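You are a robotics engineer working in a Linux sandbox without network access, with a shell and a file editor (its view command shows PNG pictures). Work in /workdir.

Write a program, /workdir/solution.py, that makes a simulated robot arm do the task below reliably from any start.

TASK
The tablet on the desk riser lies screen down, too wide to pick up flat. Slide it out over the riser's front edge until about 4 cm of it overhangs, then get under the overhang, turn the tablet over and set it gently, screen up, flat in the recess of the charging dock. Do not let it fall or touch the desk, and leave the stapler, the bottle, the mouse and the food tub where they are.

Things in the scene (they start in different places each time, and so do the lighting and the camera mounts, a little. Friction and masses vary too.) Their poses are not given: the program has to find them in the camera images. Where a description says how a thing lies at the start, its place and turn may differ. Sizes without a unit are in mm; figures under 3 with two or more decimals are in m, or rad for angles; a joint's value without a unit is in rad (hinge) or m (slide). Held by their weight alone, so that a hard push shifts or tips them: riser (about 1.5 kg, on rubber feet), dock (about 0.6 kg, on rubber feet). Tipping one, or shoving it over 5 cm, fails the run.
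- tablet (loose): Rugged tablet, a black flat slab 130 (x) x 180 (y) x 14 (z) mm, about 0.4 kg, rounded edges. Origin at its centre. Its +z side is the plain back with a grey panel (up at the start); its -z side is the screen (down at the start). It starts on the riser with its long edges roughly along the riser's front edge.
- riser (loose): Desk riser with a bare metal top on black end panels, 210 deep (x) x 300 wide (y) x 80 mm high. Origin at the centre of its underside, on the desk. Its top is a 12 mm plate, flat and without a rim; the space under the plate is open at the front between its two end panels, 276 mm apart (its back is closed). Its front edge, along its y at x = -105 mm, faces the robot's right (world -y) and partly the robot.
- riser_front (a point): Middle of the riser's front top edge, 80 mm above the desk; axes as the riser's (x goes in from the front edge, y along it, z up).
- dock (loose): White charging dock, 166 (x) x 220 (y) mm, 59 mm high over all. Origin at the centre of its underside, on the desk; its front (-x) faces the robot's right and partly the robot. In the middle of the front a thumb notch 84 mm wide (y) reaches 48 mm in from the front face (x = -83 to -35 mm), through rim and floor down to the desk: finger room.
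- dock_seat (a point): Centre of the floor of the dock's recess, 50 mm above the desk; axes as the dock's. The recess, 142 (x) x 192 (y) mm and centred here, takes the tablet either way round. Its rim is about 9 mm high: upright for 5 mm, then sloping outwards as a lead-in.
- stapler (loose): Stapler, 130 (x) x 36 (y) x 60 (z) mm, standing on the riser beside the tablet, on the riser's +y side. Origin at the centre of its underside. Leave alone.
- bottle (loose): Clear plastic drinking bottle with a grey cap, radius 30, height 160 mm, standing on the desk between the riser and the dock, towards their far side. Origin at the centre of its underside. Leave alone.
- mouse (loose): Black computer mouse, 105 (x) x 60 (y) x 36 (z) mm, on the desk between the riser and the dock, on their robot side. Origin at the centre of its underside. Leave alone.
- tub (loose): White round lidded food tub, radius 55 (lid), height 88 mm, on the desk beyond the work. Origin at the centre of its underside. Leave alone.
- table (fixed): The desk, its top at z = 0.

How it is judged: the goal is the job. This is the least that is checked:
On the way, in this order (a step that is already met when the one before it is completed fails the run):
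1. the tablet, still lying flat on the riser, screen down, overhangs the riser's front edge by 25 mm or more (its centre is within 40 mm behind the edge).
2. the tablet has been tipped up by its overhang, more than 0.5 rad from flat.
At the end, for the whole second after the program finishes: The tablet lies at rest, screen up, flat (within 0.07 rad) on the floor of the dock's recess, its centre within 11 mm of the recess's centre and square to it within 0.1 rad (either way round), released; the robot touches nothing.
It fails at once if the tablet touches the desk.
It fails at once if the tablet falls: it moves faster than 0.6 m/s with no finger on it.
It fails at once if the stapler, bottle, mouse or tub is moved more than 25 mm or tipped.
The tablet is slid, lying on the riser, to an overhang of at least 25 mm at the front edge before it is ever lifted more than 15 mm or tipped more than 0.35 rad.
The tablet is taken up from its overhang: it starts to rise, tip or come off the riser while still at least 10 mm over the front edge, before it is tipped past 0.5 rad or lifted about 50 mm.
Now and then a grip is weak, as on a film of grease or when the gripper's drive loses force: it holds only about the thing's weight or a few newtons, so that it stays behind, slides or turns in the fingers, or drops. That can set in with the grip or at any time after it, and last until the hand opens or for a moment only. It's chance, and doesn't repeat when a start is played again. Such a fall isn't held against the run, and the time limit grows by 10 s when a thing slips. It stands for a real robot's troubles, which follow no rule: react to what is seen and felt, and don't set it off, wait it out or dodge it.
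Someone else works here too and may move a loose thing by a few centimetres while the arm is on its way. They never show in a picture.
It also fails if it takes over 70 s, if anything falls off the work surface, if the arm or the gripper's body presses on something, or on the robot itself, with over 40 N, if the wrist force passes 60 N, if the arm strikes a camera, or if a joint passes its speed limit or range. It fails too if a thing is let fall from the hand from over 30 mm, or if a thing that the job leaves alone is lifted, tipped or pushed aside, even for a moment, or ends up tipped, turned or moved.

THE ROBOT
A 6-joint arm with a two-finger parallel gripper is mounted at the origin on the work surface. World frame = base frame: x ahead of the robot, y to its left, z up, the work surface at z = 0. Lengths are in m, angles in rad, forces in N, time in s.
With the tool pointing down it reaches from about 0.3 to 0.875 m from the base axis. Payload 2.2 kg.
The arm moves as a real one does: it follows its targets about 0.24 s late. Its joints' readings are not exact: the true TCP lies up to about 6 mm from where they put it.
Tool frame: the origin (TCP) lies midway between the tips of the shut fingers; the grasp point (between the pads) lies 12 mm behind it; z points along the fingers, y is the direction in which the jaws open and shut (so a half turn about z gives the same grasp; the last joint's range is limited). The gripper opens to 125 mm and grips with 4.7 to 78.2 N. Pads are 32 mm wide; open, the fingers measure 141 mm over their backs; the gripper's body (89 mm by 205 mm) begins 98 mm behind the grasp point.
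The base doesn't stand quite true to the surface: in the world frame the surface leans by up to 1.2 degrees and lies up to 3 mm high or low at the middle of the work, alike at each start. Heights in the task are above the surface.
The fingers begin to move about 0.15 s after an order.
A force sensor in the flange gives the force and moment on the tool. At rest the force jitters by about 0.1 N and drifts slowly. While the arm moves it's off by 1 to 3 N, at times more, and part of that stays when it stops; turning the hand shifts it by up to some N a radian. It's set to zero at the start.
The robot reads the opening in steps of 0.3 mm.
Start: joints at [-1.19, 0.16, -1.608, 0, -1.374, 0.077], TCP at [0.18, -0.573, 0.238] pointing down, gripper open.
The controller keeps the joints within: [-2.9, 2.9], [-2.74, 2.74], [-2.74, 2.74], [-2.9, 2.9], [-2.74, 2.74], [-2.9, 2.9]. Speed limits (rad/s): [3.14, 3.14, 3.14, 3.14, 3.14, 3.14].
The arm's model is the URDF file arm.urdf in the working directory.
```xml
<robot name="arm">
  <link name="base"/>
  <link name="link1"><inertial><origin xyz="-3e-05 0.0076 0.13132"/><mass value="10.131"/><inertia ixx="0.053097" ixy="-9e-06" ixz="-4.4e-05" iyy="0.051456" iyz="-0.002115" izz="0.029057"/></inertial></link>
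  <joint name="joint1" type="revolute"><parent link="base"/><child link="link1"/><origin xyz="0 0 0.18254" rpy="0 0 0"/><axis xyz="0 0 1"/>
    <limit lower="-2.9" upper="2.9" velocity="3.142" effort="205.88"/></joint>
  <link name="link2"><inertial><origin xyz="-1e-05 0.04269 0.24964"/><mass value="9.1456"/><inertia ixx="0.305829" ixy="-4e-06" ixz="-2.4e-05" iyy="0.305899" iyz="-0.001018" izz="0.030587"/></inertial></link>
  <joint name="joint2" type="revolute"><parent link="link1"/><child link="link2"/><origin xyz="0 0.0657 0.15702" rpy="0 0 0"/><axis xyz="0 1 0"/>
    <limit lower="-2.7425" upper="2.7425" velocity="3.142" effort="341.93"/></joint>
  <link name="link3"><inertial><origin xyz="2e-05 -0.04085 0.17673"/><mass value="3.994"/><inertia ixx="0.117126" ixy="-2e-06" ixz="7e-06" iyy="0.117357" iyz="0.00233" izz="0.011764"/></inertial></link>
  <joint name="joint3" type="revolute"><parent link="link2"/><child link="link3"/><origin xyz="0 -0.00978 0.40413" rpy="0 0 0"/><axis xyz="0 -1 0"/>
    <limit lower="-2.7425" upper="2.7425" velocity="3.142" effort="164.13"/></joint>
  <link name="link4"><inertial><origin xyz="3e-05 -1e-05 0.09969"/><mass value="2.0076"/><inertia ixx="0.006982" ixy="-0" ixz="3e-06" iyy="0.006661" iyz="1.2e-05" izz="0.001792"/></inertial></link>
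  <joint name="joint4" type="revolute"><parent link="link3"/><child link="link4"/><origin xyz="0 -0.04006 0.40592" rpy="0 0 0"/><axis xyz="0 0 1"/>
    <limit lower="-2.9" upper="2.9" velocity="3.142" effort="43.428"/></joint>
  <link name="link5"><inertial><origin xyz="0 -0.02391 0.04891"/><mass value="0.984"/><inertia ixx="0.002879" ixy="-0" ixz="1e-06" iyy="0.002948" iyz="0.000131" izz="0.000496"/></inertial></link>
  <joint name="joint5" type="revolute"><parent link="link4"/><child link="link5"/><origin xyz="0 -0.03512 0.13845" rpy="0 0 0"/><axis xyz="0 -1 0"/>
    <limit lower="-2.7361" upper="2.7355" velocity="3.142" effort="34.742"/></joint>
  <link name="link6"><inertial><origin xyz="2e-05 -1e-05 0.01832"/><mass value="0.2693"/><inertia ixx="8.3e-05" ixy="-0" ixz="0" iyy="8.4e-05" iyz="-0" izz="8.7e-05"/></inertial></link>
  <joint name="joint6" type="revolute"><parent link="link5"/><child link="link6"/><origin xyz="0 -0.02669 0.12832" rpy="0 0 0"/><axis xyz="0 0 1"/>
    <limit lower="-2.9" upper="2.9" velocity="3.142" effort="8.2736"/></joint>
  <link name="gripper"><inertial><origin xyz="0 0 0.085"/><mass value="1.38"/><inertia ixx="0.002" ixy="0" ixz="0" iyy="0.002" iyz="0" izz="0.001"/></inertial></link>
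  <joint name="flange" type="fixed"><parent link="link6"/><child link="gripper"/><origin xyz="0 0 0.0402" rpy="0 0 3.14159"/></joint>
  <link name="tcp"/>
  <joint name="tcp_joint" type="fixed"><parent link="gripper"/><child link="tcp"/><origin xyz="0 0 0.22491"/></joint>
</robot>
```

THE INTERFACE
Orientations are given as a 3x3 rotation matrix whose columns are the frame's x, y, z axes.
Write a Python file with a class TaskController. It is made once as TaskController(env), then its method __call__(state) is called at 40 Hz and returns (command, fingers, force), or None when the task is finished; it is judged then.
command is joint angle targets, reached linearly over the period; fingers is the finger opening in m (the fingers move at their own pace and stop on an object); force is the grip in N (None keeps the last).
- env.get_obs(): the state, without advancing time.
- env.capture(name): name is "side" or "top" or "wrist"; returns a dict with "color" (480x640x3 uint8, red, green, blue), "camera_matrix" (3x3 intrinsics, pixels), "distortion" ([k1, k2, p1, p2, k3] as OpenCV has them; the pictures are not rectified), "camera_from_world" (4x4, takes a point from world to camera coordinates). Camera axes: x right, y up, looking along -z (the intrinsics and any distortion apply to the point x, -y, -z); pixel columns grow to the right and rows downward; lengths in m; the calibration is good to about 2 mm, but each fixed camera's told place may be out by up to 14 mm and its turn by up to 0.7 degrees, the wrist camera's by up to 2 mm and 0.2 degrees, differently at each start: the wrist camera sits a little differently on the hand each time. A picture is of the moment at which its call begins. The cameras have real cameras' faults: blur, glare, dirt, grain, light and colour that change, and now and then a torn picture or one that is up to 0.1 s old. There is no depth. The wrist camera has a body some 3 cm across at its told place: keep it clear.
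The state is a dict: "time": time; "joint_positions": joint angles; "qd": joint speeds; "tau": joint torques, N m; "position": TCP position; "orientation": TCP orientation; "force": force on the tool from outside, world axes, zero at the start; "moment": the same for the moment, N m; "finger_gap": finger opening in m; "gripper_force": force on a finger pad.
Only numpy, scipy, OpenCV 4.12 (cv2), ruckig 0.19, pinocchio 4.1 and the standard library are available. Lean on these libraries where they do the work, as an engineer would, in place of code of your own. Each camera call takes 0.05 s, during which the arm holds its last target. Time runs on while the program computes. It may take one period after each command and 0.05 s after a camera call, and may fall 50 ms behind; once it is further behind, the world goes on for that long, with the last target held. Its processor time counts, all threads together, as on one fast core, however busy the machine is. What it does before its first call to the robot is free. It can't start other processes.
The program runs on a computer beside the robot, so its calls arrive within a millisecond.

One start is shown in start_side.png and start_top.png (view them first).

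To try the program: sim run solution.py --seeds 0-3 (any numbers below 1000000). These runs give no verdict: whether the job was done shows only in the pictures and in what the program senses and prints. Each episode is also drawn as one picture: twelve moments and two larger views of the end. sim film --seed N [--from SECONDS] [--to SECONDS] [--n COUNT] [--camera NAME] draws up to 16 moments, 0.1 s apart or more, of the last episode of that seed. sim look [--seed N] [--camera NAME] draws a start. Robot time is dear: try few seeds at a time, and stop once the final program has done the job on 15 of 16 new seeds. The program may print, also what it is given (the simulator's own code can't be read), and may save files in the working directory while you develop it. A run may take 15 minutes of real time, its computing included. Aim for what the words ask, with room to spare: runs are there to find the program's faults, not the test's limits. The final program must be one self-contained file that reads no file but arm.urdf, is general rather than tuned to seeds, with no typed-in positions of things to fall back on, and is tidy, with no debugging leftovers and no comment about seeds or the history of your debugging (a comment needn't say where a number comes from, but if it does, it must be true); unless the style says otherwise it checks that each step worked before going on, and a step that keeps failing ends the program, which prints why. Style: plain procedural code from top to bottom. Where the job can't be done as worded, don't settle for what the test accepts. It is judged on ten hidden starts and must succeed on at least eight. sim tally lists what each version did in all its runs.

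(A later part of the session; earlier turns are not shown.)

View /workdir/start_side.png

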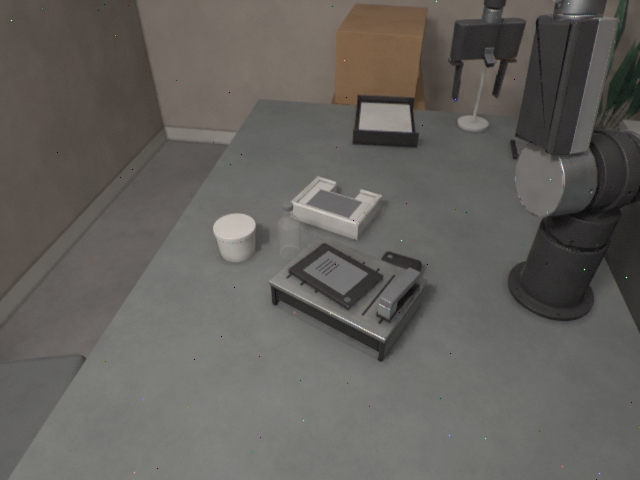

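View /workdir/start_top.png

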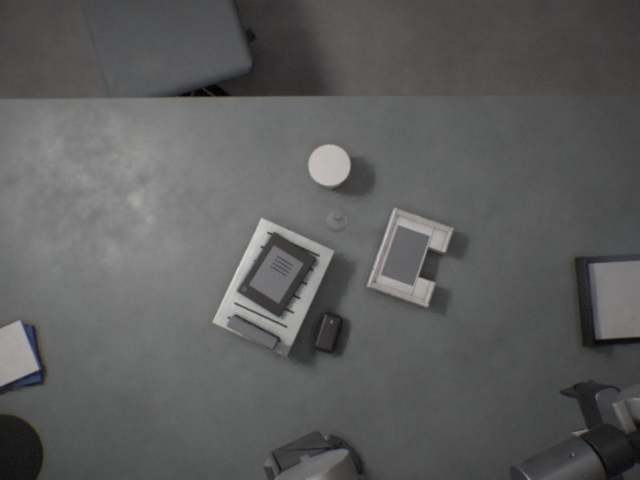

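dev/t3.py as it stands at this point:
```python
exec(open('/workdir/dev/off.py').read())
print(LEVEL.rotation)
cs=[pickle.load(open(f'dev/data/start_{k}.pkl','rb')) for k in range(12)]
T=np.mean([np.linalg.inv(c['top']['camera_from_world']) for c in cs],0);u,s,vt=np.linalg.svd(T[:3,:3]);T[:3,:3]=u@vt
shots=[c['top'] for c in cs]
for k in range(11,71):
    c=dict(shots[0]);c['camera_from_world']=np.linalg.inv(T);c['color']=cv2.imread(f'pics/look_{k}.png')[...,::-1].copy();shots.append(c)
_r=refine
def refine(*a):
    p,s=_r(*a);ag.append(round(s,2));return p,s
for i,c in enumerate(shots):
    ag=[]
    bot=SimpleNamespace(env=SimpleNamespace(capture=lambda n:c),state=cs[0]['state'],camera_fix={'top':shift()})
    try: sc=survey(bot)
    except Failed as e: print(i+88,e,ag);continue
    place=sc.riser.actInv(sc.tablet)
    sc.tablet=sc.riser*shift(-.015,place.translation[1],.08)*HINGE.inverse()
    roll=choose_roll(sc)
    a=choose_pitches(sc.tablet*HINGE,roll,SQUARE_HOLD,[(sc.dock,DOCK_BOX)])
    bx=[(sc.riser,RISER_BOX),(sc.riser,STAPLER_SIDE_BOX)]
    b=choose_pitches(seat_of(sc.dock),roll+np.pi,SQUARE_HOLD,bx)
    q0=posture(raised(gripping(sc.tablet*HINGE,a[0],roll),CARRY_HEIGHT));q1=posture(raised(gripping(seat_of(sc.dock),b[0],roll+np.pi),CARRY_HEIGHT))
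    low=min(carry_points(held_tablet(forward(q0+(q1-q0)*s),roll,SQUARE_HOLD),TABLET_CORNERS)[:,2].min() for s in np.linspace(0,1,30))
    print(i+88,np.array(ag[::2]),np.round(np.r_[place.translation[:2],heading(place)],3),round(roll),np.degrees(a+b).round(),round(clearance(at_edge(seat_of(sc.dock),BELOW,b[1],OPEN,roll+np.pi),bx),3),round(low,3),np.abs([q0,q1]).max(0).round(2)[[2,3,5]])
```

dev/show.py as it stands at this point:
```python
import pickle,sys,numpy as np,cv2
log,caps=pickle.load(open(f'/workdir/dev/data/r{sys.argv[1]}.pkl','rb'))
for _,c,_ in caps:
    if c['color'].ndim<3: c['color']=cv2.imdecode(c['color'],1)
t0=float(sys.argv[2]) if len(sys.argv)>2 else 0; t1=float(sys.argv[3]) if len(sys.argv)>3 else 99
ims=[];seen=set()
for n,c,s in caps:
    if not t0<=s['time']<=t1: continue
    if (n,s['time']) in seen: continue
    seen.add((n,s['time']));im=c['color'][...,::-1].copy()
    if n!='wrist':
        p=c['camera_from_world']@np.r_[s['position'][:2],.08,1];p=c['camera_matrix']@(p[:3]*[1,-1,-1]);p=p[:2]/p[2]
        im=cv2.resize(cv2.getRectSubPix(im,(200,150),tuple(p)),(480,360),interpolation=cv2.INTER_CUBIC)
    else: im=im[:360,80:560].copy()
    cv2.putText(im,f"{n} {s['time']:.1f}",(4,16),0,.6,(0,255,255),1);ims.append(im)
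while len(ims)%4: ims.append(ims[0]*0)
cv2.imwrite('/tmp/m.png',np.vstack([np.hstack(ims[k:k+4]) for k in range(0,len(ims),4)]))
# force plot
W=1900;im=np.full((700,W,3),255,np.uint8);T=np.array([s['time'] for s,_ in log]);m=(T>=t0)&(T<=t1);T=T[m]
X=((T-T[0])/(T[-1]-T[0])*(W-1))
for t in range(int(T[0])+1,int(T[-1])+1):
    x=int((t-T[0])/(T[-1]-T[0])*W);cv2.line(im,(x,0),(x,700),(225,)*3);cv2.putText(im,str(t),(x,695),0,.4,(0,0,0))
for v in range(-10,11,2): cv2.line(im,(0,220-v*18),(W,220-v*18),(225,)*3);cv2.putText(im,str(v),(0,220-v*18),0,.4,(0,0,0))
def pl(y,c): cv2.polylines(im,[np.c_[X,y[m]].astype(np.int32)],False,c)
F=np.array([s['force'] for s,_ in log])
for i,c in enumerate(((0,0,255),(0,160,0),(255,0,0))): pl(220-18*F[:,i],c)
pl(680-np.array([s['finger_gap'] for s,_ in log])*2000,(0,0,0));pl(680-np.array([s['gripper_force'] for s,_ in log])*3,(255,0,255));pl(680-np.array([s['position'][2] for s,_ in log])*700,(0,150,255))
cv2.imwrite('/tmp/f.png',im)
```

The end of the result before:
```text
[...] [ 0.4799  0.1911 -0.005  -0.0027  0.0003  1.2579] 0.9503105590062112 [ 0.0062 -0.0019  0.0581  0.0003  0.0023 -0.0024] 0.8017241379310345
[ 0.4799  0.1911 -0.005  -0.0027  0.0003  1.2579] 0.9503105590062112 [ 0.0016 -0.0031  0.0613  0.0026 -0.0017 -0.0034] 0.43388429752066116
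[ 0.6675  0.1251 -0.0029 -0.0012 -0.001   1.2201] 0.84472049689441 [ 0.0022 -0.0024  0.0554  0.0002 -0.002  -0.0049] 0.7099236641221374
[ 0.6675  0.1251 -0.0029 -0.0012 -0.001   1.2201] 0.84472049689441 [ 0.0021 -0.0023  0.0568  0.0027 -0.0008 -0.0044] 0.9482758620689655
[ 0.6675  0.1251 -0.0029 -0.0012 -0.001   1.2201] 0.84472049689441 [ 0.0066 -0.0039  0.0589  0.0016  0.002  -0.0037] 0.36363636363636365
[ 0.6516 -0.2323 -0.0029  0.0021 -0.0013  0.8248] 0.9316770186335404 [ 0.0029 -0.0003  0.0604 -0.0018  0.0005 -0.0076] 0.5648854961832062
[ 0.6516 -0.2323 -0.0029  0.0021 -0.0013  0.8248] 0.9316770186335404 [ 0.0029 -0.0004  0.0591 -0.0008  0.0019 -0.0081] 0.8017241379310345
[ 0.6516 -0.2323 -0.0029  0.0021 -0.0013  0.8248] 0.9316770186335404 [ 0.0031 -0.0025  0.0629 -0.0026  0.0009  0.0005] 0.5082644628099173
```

```bash
cd /workdir; sim run dev/rec.py --seeds 200-207
```

```text
seed 200: ran (43.23 s, 0.15 s of it while the program computed)
  peaks (forces smoothed over 0.04 s; joint_speed as a share of its limit): {'wrist_N': 4.51, 'joint_speed': 0.6}
  printed:
       pitches [45. 45.] 3.141592653589793
       overhang 0.0388
       hold [ 0.023  -0.0013 -0.0006]
       hold [ 0.0194 -0.0013 -0.0032]
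       pitches [45. 45.] 6.283185307179586
       hold [ 0.0197 -0.0008 -0.0008]
       landed [0.0006 0.0002 0.0023] 5.994994147251573
       final [ 0.0036 -0.0007  0.0564] 0.005
    The tablet lies screen up in the dock.
    log 4627
seed 201: ran (43.48 s, 0.21 s of it while the program computed)
  peaks (forces smoothed over 0.04 s; joint_speed as a share of its limit): {'wrist_N': 4.11, 'joint_speed': 0.6}
  printed:
       pitches [45. 45.] 3.141592653589793
       overhang 0.0402
       hold [ 0.023  -0.0006  0.0002]
       hold [ 0.0217 -0.0015  0.0004]
       pitches [45. 45.] 6.283185307179586
       hold [ 0.0225 -0.0003 -0.0041]
       landed [0.0005 0.0002 0.0018] 5.726149427894399
       final [0.0037 0.0002 0.058 ] -0.002
    The tablet lies screen up in the dock.
    log 6168
seed 202: ran (44.11 s, 0.21 s of it while the program computed)
  peaks (forces smoothed over 0.04 s; joint_speed as a share of its limit): {'wrist_N': 5.1, 'joint_speed': 0.6}
  printed:
       pitches [45. 45.] 3.141592653589793
       overhang 0.0395
       hold [ 0.0229 -0.0003 -0.0047]
       hold [ 0.0228 -0.0015  0.0033]
       pitches [45. 45.] 6.283185307179586
       hold [ 0.023  -0.0009  0.0014]
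       landed [ 0.0003  0.0002 -0.0042] 5.601833111454038
       final [-0.0004 -0.0006  0.0633] -0.005
    The tablet lies screen up in the dock.
    log 16226
seed 203: ran (44.74 s, 0.19 s of it while the program computed)
  peaks (forces smoothed over 0.04 s; joint_speed as a share of its limit): {'wrist_N': 5.22, 'joint_speed': 0.6}; upsets: ['dock was moved 23 mm at 27.9 s']
  printed:
       pitches [45. 45.] 3.141592653589793
       overhang 0.0404
       hold [ 0.0228 -0.0006  0.0035]
       hold [ 0.0214 -0.002  -0.0072]
       pitches [45. 45.] 6.283185307179586
       hold [ 0.0214 -0.0009 -0.0079]
       pitches [45. 45.] 6.283185307179586
       hold [ 0.0217 -0.001  -0.0076]
       landed [ 0.0004  0.0001 -0.0007] 5.618243763875519
       final [ 0.0021 -0.0001  0.0567] 0.002
    The tablet lies screen up in the dock.
    log 34762
seed 204: ran (43.46 s, 0.16 s of it while the program computed)
  peaks (forces smoothed over 0.04 s; joint_speed as a share of its limit): {'wrist_N': 5.96, 'joint_speed': 0.6}
  printed:
       pitches [45. 45.] 3.141592653589793
       overhang 0.0381
       hold [ 0.0229 -0.0006  0.0006]
       hold [ 0.022   0.0002 -0.0065]
       pitches [45. 45.] 6.283185307179586
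       hold [ 0.022   0.0002 -0.0008]
       landed [0.0005 0.0003 0.0029] 5.541197662433503
       final [0.0009 0.0004 0.0628] 0.004
    The tablet lies screen up in the dock.
    log 15451
seed 205: ran (52.4 s, 0.15 s of it while the program computed)
  peaks (forces smoothed over 0.04 s; joint_speed as a share of its limit): {'wrist_N': 4.29, 'joint_speed': 0.6}; upsets: ['dock was moved 21 mm at 26.5 s']
  printed:
       pitches [45. 45.] 3.141592653589793
       overhang 0.036
       hold [ 0.0231 -0.0012  0.002 ]
       hold [ 0.0126 -0.0144  0.0025]
       pitches [45. 45.] 6.283185307179586
       hold [ 0.0121 -0.0148  0.014 ]
       landed [-0.0003  0.0011  0.0022] 4.08097504261583
       final [-0.0004 -0.0093  0.0618] 0.018
    The tablet rides on the dock's rim; pushing it in.
       final [ 0.0007 -0.0024  0.0594] 0.0
    The tablet lies screen up in the dock.
    log 28191
seed 206: ran (50.24 s, 0.19 s of it while the program computed)
  peaks (forces smoothed over 0.04 s; joint_speed as a share of its limit): {'wrist_N': 5.23, 'joint_speed': 0.6}; upsets: ['dock was moved 22 mm at 33.0 s']
  printed:
    The tablet has been moved; looking again.
       pitches [45. 45.] 3.141592653589793
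       overhang 0.0369
       hold [ 0.0215 -0.0009  0.0001]
       hold [ 0.0204 -0.0003 -0.0328]
       pitches [45. 45.] 6.283185307179586
       hold [ 0.0208  0.0005 -0.0264]
       pitches [45. 45.] 6.283185307179586
       hold [ 0.021   0.0003 -0.0269]
       landed [ 0.0002  0.0003 -0.0043] 5.0605599398921655
       final [ 0.0008 -0.0012  0.0555] 0.001
    The tablet lies screen up in the dock.
    log 25550
seed 207: ran (53.69 s, 0.27 s of it while the program computed)
  peaks (forces smoothed over 0.04 s; joint_speed as a share of its limit): {'wrist_N': 4.19, 'joint_speed': 0.6}; upsets: ['dock was moved 16 mm at 1.4 s']
  printed:
    The tablet has been moved; looking again.
    The tablet has been moved; looking again.
       pitches [45. 45.] 3.141592653589793
       overhang 0.035
       hold [ 0.0226  0.0001 -0.0024]
       hold [0.017  0.0004 0.0145]
       pitches [45. 45.] 6.283185307179586
       hold [0.0174 0.0008 0.0212]
       landed [0.0004 0.0002 0.0036] 5.806389262227532
       final [0.0011 0.001  0.062 ] -0.001
    The tablet lies screen up in the dock.
    log 15519
seed 200 drawn, picture: /workdir/pics/film_28_200.png
seed 201 drawn, picture: /workdir/pics/film_28_201.png
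seed 202 drawn, picture: /workdir/pics/film_28_202.png
seed 203 drawn, picture: /workdir/pics/film_28_203.png
seed 204 drawn, picture: /workdir/pics/film_28_204.png
seed 205 drawn, picture: /workdir/pics/film_28_205.png
seed 206 drawn, picture: /workdir/pics/film_28_206.png
seed 207 drawn, picture: /workdir/pics/film_28_207.png
8 run
```

```bash
cd /workdir; awk '$1>24' dev/data/r28191.txt; echo; awk '$1<18' dev/data/r25550.txt; echo;  awk '$1<19' dev/data/r15519.txt; tail -4 dev/data/r16226.txt; echo; tail -4 dev/data/r15451.txt;  python3 dev/show.py 15519 1 10; cp /tmp/m.png /tmp/m1.png; python3 - <<'E'
exec(open('/workdir/dev/off.py').read())
ims=[]
for k in (4627,6168,16226,34762,15451,28191,25550,15519):
    log,caps=load(k);ims.append(cv2.resize(caps[-1][1]['color'][40:260,170:460,::-1],None,fx=1.7,fy=1.7,interpolation=cv2.INTER_CUBIC))
cv2.imwrite('/tmp/m.png',np.vstack([np.hstack(ims[:4]),np.hstack(ims[4:])]))
E
```

View /tmp/m1.png

View /tmp/m.png

```text
26.8 wrist DOCK [ 579.8 -375.8   -1.6] [ -2.  -2. 844.] 0.85
26.8 wrist DOCK [ 580.  -375.7   -1.9] [ -4.  -4. 848.] 0.88
26.8 top DOCK [ 571.4 -375.9   -1.8] [ -2.  -3. 806.] 0.00
26.8 top DOCK [ 571.4 -375.9   -1.8] [ -2.  -3. 806.] 0.00
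26.8 top DOCK [ 571.4 -375.9   -1.8] [ -2.  -3. 806.] 0.00
26.8 top DOCK [ 571.4 -375.9   -1.8] [ -2.  -3. 806.] 0.00
26.8 side DOCK [ 579.1 -368.8   -1.7] [ -3.  -3. 843.] 0.81
26.8 side DOCK [ 578.9 -369.    -1.7] [ -3.  -3. 840.] 0.79
26.8 side SCREEN_UP [ 591.5 -329.6  184.2] [ -5. 786. 841.] 0.42
26.8 side SCREEN_UP [ 591.4 -329.3  184. ] [ -5. 786. 840.] 0.42
28.7 wrist DOCK [ 580.9 -374.7   -4.2] [ -2.  -1. 846.] 0.84
28.7 wrist DOCK [ 581.7 -374.3   -5.3] [ -4.  -1. 845.] 0.79
28.7 side SCREEN_UP [ 593.1 -361.4  124.7] [-16. 782. 826.] 0.53
28.7 side SCREEN_UP [ 592.9 -361.1  124.7] [-16. 782. 827.] 0.52
41.8 wrist DOCK_OUTSIDE [ 583.5 -375.9   -1.7] [ -4.  -2. 845.] 0.83
41.8 wrist DOCK_OUTSIDE [ 583.5 -375.9   -1.5] [ -4.  -3. 845.] 0.86
41.8 wrist SCREEN_UP [ 589.9 -382.4   59.8] [-11.  -1. 863.] 0.53
41.8 wrist SCREEN_UP [ 589.9 -382.3   60.6] [-18.  -2. 863.] 0.53
50.9 wrist DOCK_OUTSIDE [ 583.6 -375.7   -1.4] [ -4.  -3. 845.] 0.89
50.9 wrist DOCK_OUTSIDE [ 583.4 -376.1   -1.5] [ -4.  -3. 845.] 0.89
50.9 wrist SCREEN_UP [ 585.5 -376.9   58. ] [-19.  -3. 845.] 0.62
50.9 wrist SCREEN_UP [ 585.4 -377.    57.8] [-22.  -4. 845.] 0.63

0.0 top BACK_UP [489.7 232.6  87. ] [   0.   -0. 1109.] 0.91
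0.0 top BACK_UP [489.8 232.7  87. ] [   0.   -0. 1109.] 0.91
0.0 top RISER [461.7 228.    0. ] [  0.  -0. 978.] 0.77
0.0 top RISER [461.7 227.9   0. ] [  0.  -0. 978.] 0.78
0.0 top DOCK [ 507.9 -214.8    0. ] [   0.   -0. 1232.] 0.82
0.0 top DOCK [ 507.9 -214.7    0. ] [   0.   -0. 1233.] 0.82
2.9 wrist BACK_UP [495.5 238.8  83.5] [  -0.   -6. 1107.] 0.82
2.9 wrist BACK_UP [495.6 238.9  83. ] [  -1.  -10. 1105.] 0.82
2.9 top BACK_UP [507.4 266.3  83.5] [  0.  -8. 997.] 0.45
2.9 top BACK_UP [507.4 266.4  83.5] [  0.  -8. 994.] 0.45
2.9 side BACK_UP [493.4 223.5  83.2] [  -1.   -8. 1093.] 0.73
2.9 side BACK_UP [493.3 223.6  83.2] [  -1.   -8. 1095.] 0.75
2.9 wrist RISER [467.3 234.6  -3.8] [  3.  -0. 979.] 0.75
2.9 wrist RISER [467.4 234.7  -3.8] [  3.   0. 978.] 0.73
5.2 wrist+top+side BACK_UP [481.7 204.1  83. ] [  -2.   -8. 1221.] 0.58
5.2 wrist+top+side BACK_UP [481.7 204.   83. ] [  -2.   -8. 1220.] 0.57
7.9 wrist BACK_UP [495.6 238.9  83.3] [  -3.   -9. 1107.] 0.82
7.9 wrist BACK_UP [495.6 238.9  83.2] [  -5.  -12. 1106.] 0.82
7.9 top BACK_UP [493.  235.7  83.2] [  -5.  -10. 1189.] 0.38
7.9 top BACK_UP [493.6 236.3  83.2] [  -5.  -10. 1171.] 0.38
7.9 top BACK_UP [492.7 235.3  83.2] [  -5.  -10. 1204.] 0.37
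7.9 top BACK_UP [492.4 234.7  83.2] [  -5.  -10. 1216.] 0.38
7.9 side BACK_UP [495.6 238.8  83.3] [  -4.  -11. 1110.] 0.74
7.9 side BACK_UP [495.6 238.8  83.3] [  -4.  -11. 1109.] 0.75
7.9 wrist RISER [467.6 234.9  -4. ] [  2.  -2. 979.] 0.72
7.9 wrist RISER [467.6 234.9  -3.9] [  1.  -2. 979.] 0.72
10.2 wrist+side BACK_UP [495.7 241.   83.3] [  -4.  -11. 1122.] 0.51
10.2 wrist+side BACK_UP [495.6 240.8  83.3] [  -4.  -11. 1120.] 0.49

0.0 top BACK_UP [549.4 280.   87. ] [   0.   -0. 1118.] 0.96
0.0 top BACK_UP [549.4 280.   87. ] [   0.   -0. 1117.] 0.98
0.0 top RISER [511.8 274.4   0. ] [   0.   -0. 1083.] 0.87
0.0 top RISER [511.8 274.4   0. ] [   0.   -0. 1083.] 0.87
0.0 top DOCK [ 496.7 -313.1    0. ] [  0.  -0. 946.] 0.98
0.0 top DOCK [ 496.7 -313.1    0. ] [  0.  -0. 947.] 0.98
2.9 wrist BACK_UP [562.4 291.5  85.9] [  -1.   -1. 1112.] 0.90
2.9 wrist BACK_UP [562.4 291.5  85.5] [  -1.   -5. 1112.] 0.91
2.9 top BACK_UP [617.1 282.1  85.8] [  -1.   -3. 1083.] 0.38
2.9 top BACK_UP [616.4 281.9  85.8] [  -1.   -3. 1085.] 0.42
2.9 top BACK_UP [616.8 282.   85.8] [  -1.   -3. 1086.] 0.39
2.9 top BACK_UP [616.8 282.   85.8] [  -1.   -3. 1085.] 0.39
2.9 side BACK_UP [569.4 298.2  85.7] [  -1.   -3. 1119.] 0.89
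2.9 side BACK_UP [569.3 298.1  85.7] [  -1.   -3. 1121.] 0.89
2.9 wrist RISER [526.9 287.5  -2.6] [ -16.    2. 1079.] 0.76
2.9 wrist RISER [527.3 287.3  -2.4] [ -23.    3. 1079.] 0.76
5.4 wrist+side BACK_UP [583.1 330.   85.8] [  -1.   -3. 1077.] 0.34
5.4 wrist+side BACK_UP [583.4 331.3  85.8] [  -1.   -3. 1069.] 0.44
5.4 wrist+side BACK_UP [582.2 328.6  85.8] [  -1.   -3. 1072.] 0.36
5.4 wrist+side BACK_UP [582.6 328.2  85.8] [  -1.   -3. 1066.] 0.45
8.2 wrist BACK_UP [562.2 291.7  84.7] [   0.   -2. 1111.] 0.96
8.2 wrist BACK_UP [562.2 291.7  84.7] [   2.    1. 1111.] 0.94
8.2 top BACK_UP [617.1 282.3  84.7] [   1.   -0. 1084.] 0.34
8.2 top BACK_UP [617.1 282.3  84.7] [   1.   -0. 1085.] 0.36
8.2 top BACK_UP [613.  284.5  84.7] [   1.   -0. 1071.] 0.00
8.2 top BACK_UP [617.1 282.3  84.7] [   1.   -0. 1086.] 0.34
8.2 side BACK_UP [562.5 290.6  84.7] [   1.   -0. 1108.] 0.87
8.2 side BACK_UP [562.8 290.6  84.7] [   1.   -0. 1110.] 0.91
8.2 wrist RISER [526.9 286.8  -2.5] [ -25.    2. 1079.] 0.79
8.2 wrist RISER [527.2 287.2  -2.4] [ -27.    3. 1079.] 0.78
10.6 wrist+side BACK_UP [582.  327.8  84.7] [   1.   -0. 1071.] 0.44
10.6 wrist+side BACK_UP [582.  331.6  84.7] [   1.   -0. 1072.] 0.40
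13.2 wrist BACK_UP [562.2 291.7  84.8] [   3.    2. 1112.] 0.96
13.2 wrist BACK_UP [562.1 291.6  84.9] [   3.    2. 1113.] 0.95
13.2 top BACK_UP [617.4 282.3  84.6] [   3.    2. 1087.] 0.37
13.2 top BACK_UP [617.4 282.3  84.6] [   3.    2. 1086.] 0.35
13.2 top BACK_UP [617.2 282.2  84.6] [   3.    2. 1086.] 0.34
13.2 top BACK_UP [617.2 282.4  84.6] [   3.    2. 1085.] 0.36
13.2 side BACK_UP [562.1 291.7  84.8] [   3.    2. 1113.] 0.91
13.2 side BACK_UP [562.  291.6  84.8] [   3.    2. 1111.] 0.88
13.2 wrist RISER [527.1 286.9  -2.6] [ -28.    4. 1080.] 0.76
13.2 wrist RISER [527.1 286.8  -2.6] [ -30.    5. 1080.] 0.77
15.5 wrist+side BACK_UP [581.9 328.2  84.7] [   3.    2. 1067.] 0.39
15.5 wrist+side BACK_UP [582.8 331.5  84.7] [   3.    2. 1073.] 0.36
15.5 wrist+side BACK_UP [582.3 327.8  84.7] [   3.    2. 1066.] 0.41
15.5 wrist+side BACK_UP [582.4 327.9  84.7] [   3.    2. 1067.] 0.39
42.6 wrist DOCK_OUTSIDE [ 588.8 -218.2   -3.3] [  -4.   -2. 1218.] 0.85
42.6 wrist DOCK_OUTSIDE [ 588.7 -218.3   -3.5] [  -2.   -1. 1219.] 0.91
42.6 wrist SCREEN_UP [ 588.9 -218.8   59.8] [  -7.   -4. 1213.] 0.56
42.6 wrist SCREEN_UP [ 588.9 -218.9   60.1] [  -7.   -4. 1214.] 0.59
42.0 wrist DOCK_OUTSIDE [ 567.7 -299.8   -7.6] [ -5.   3. 937.] 0.82
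42.0 wrist DOCK_OUTSIDE [ 567.7 -299.7   -7.8] [ -4.   4. 938.] 0.83
42.0 wrist SCREEN_UP [ 567.8 -298.5   54.9] [-13.   0. 941.] 0.60
42.0 wrist SCREEN_UP [ 567.8 -298.6   55.5] [-17.  -2. 941.] 0.60
```

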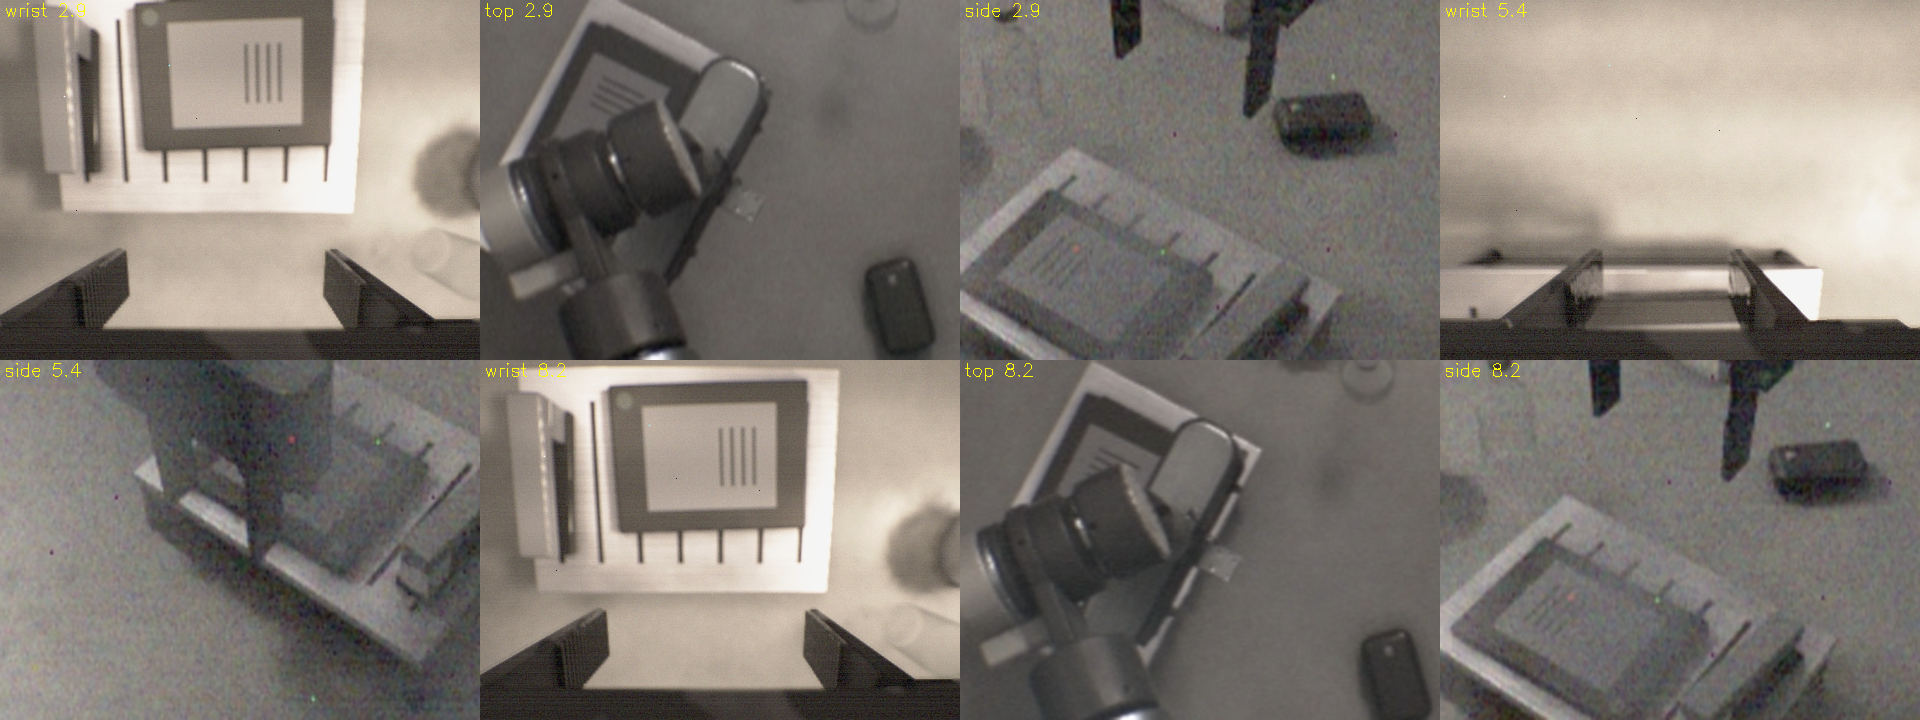

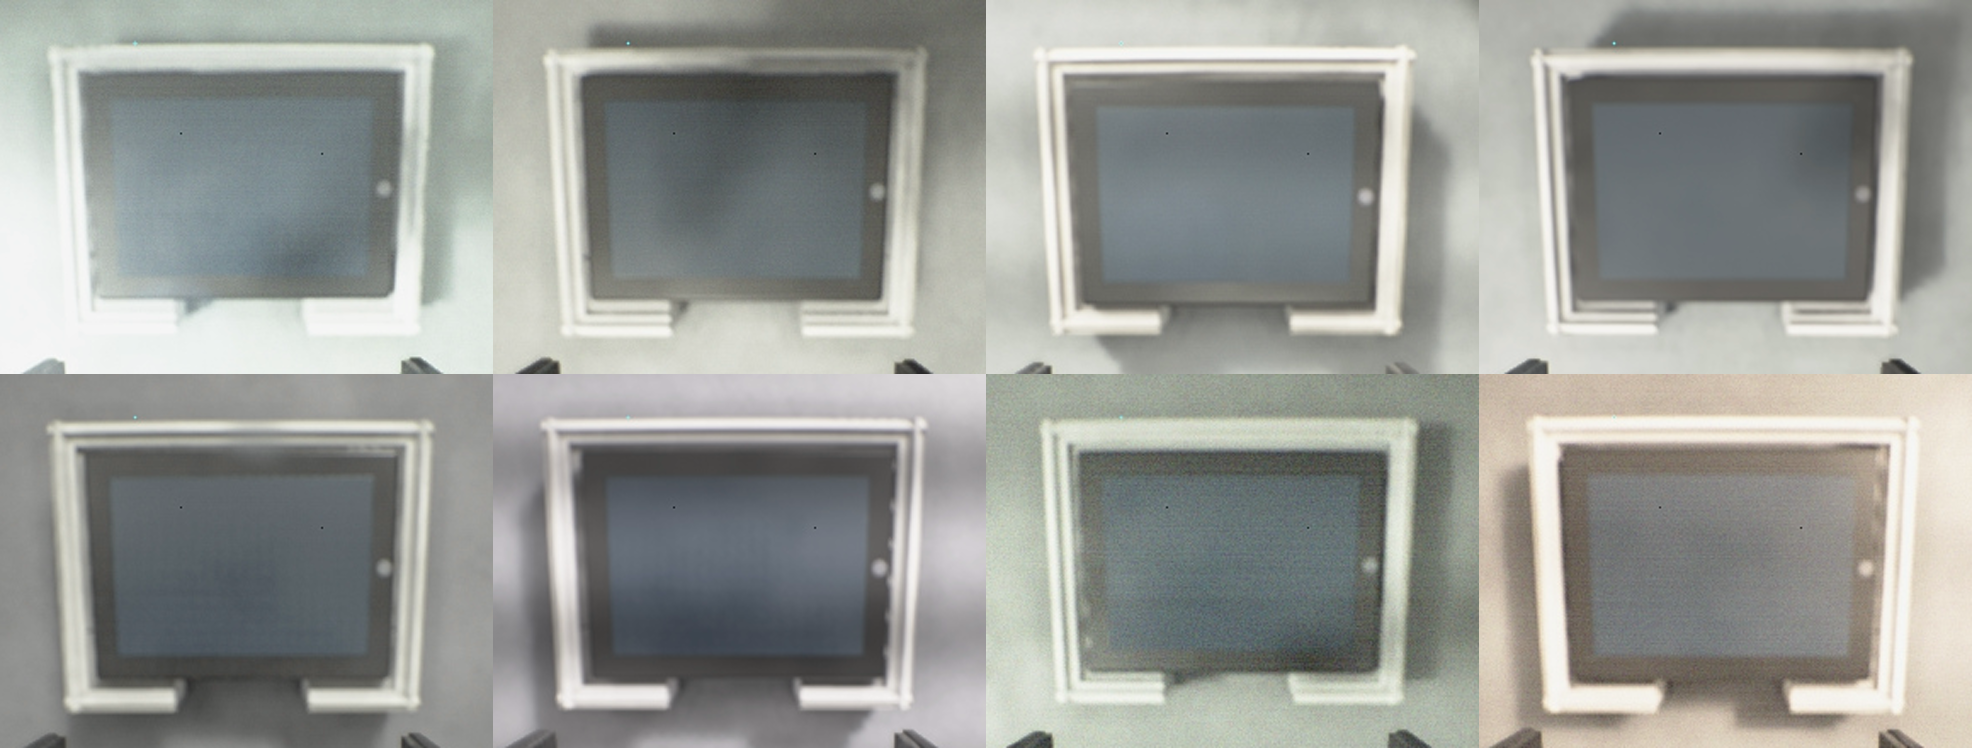

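```bash
cd /workdir; python3 dev/show.py 28191 22 30
```

View /tmp/m.png

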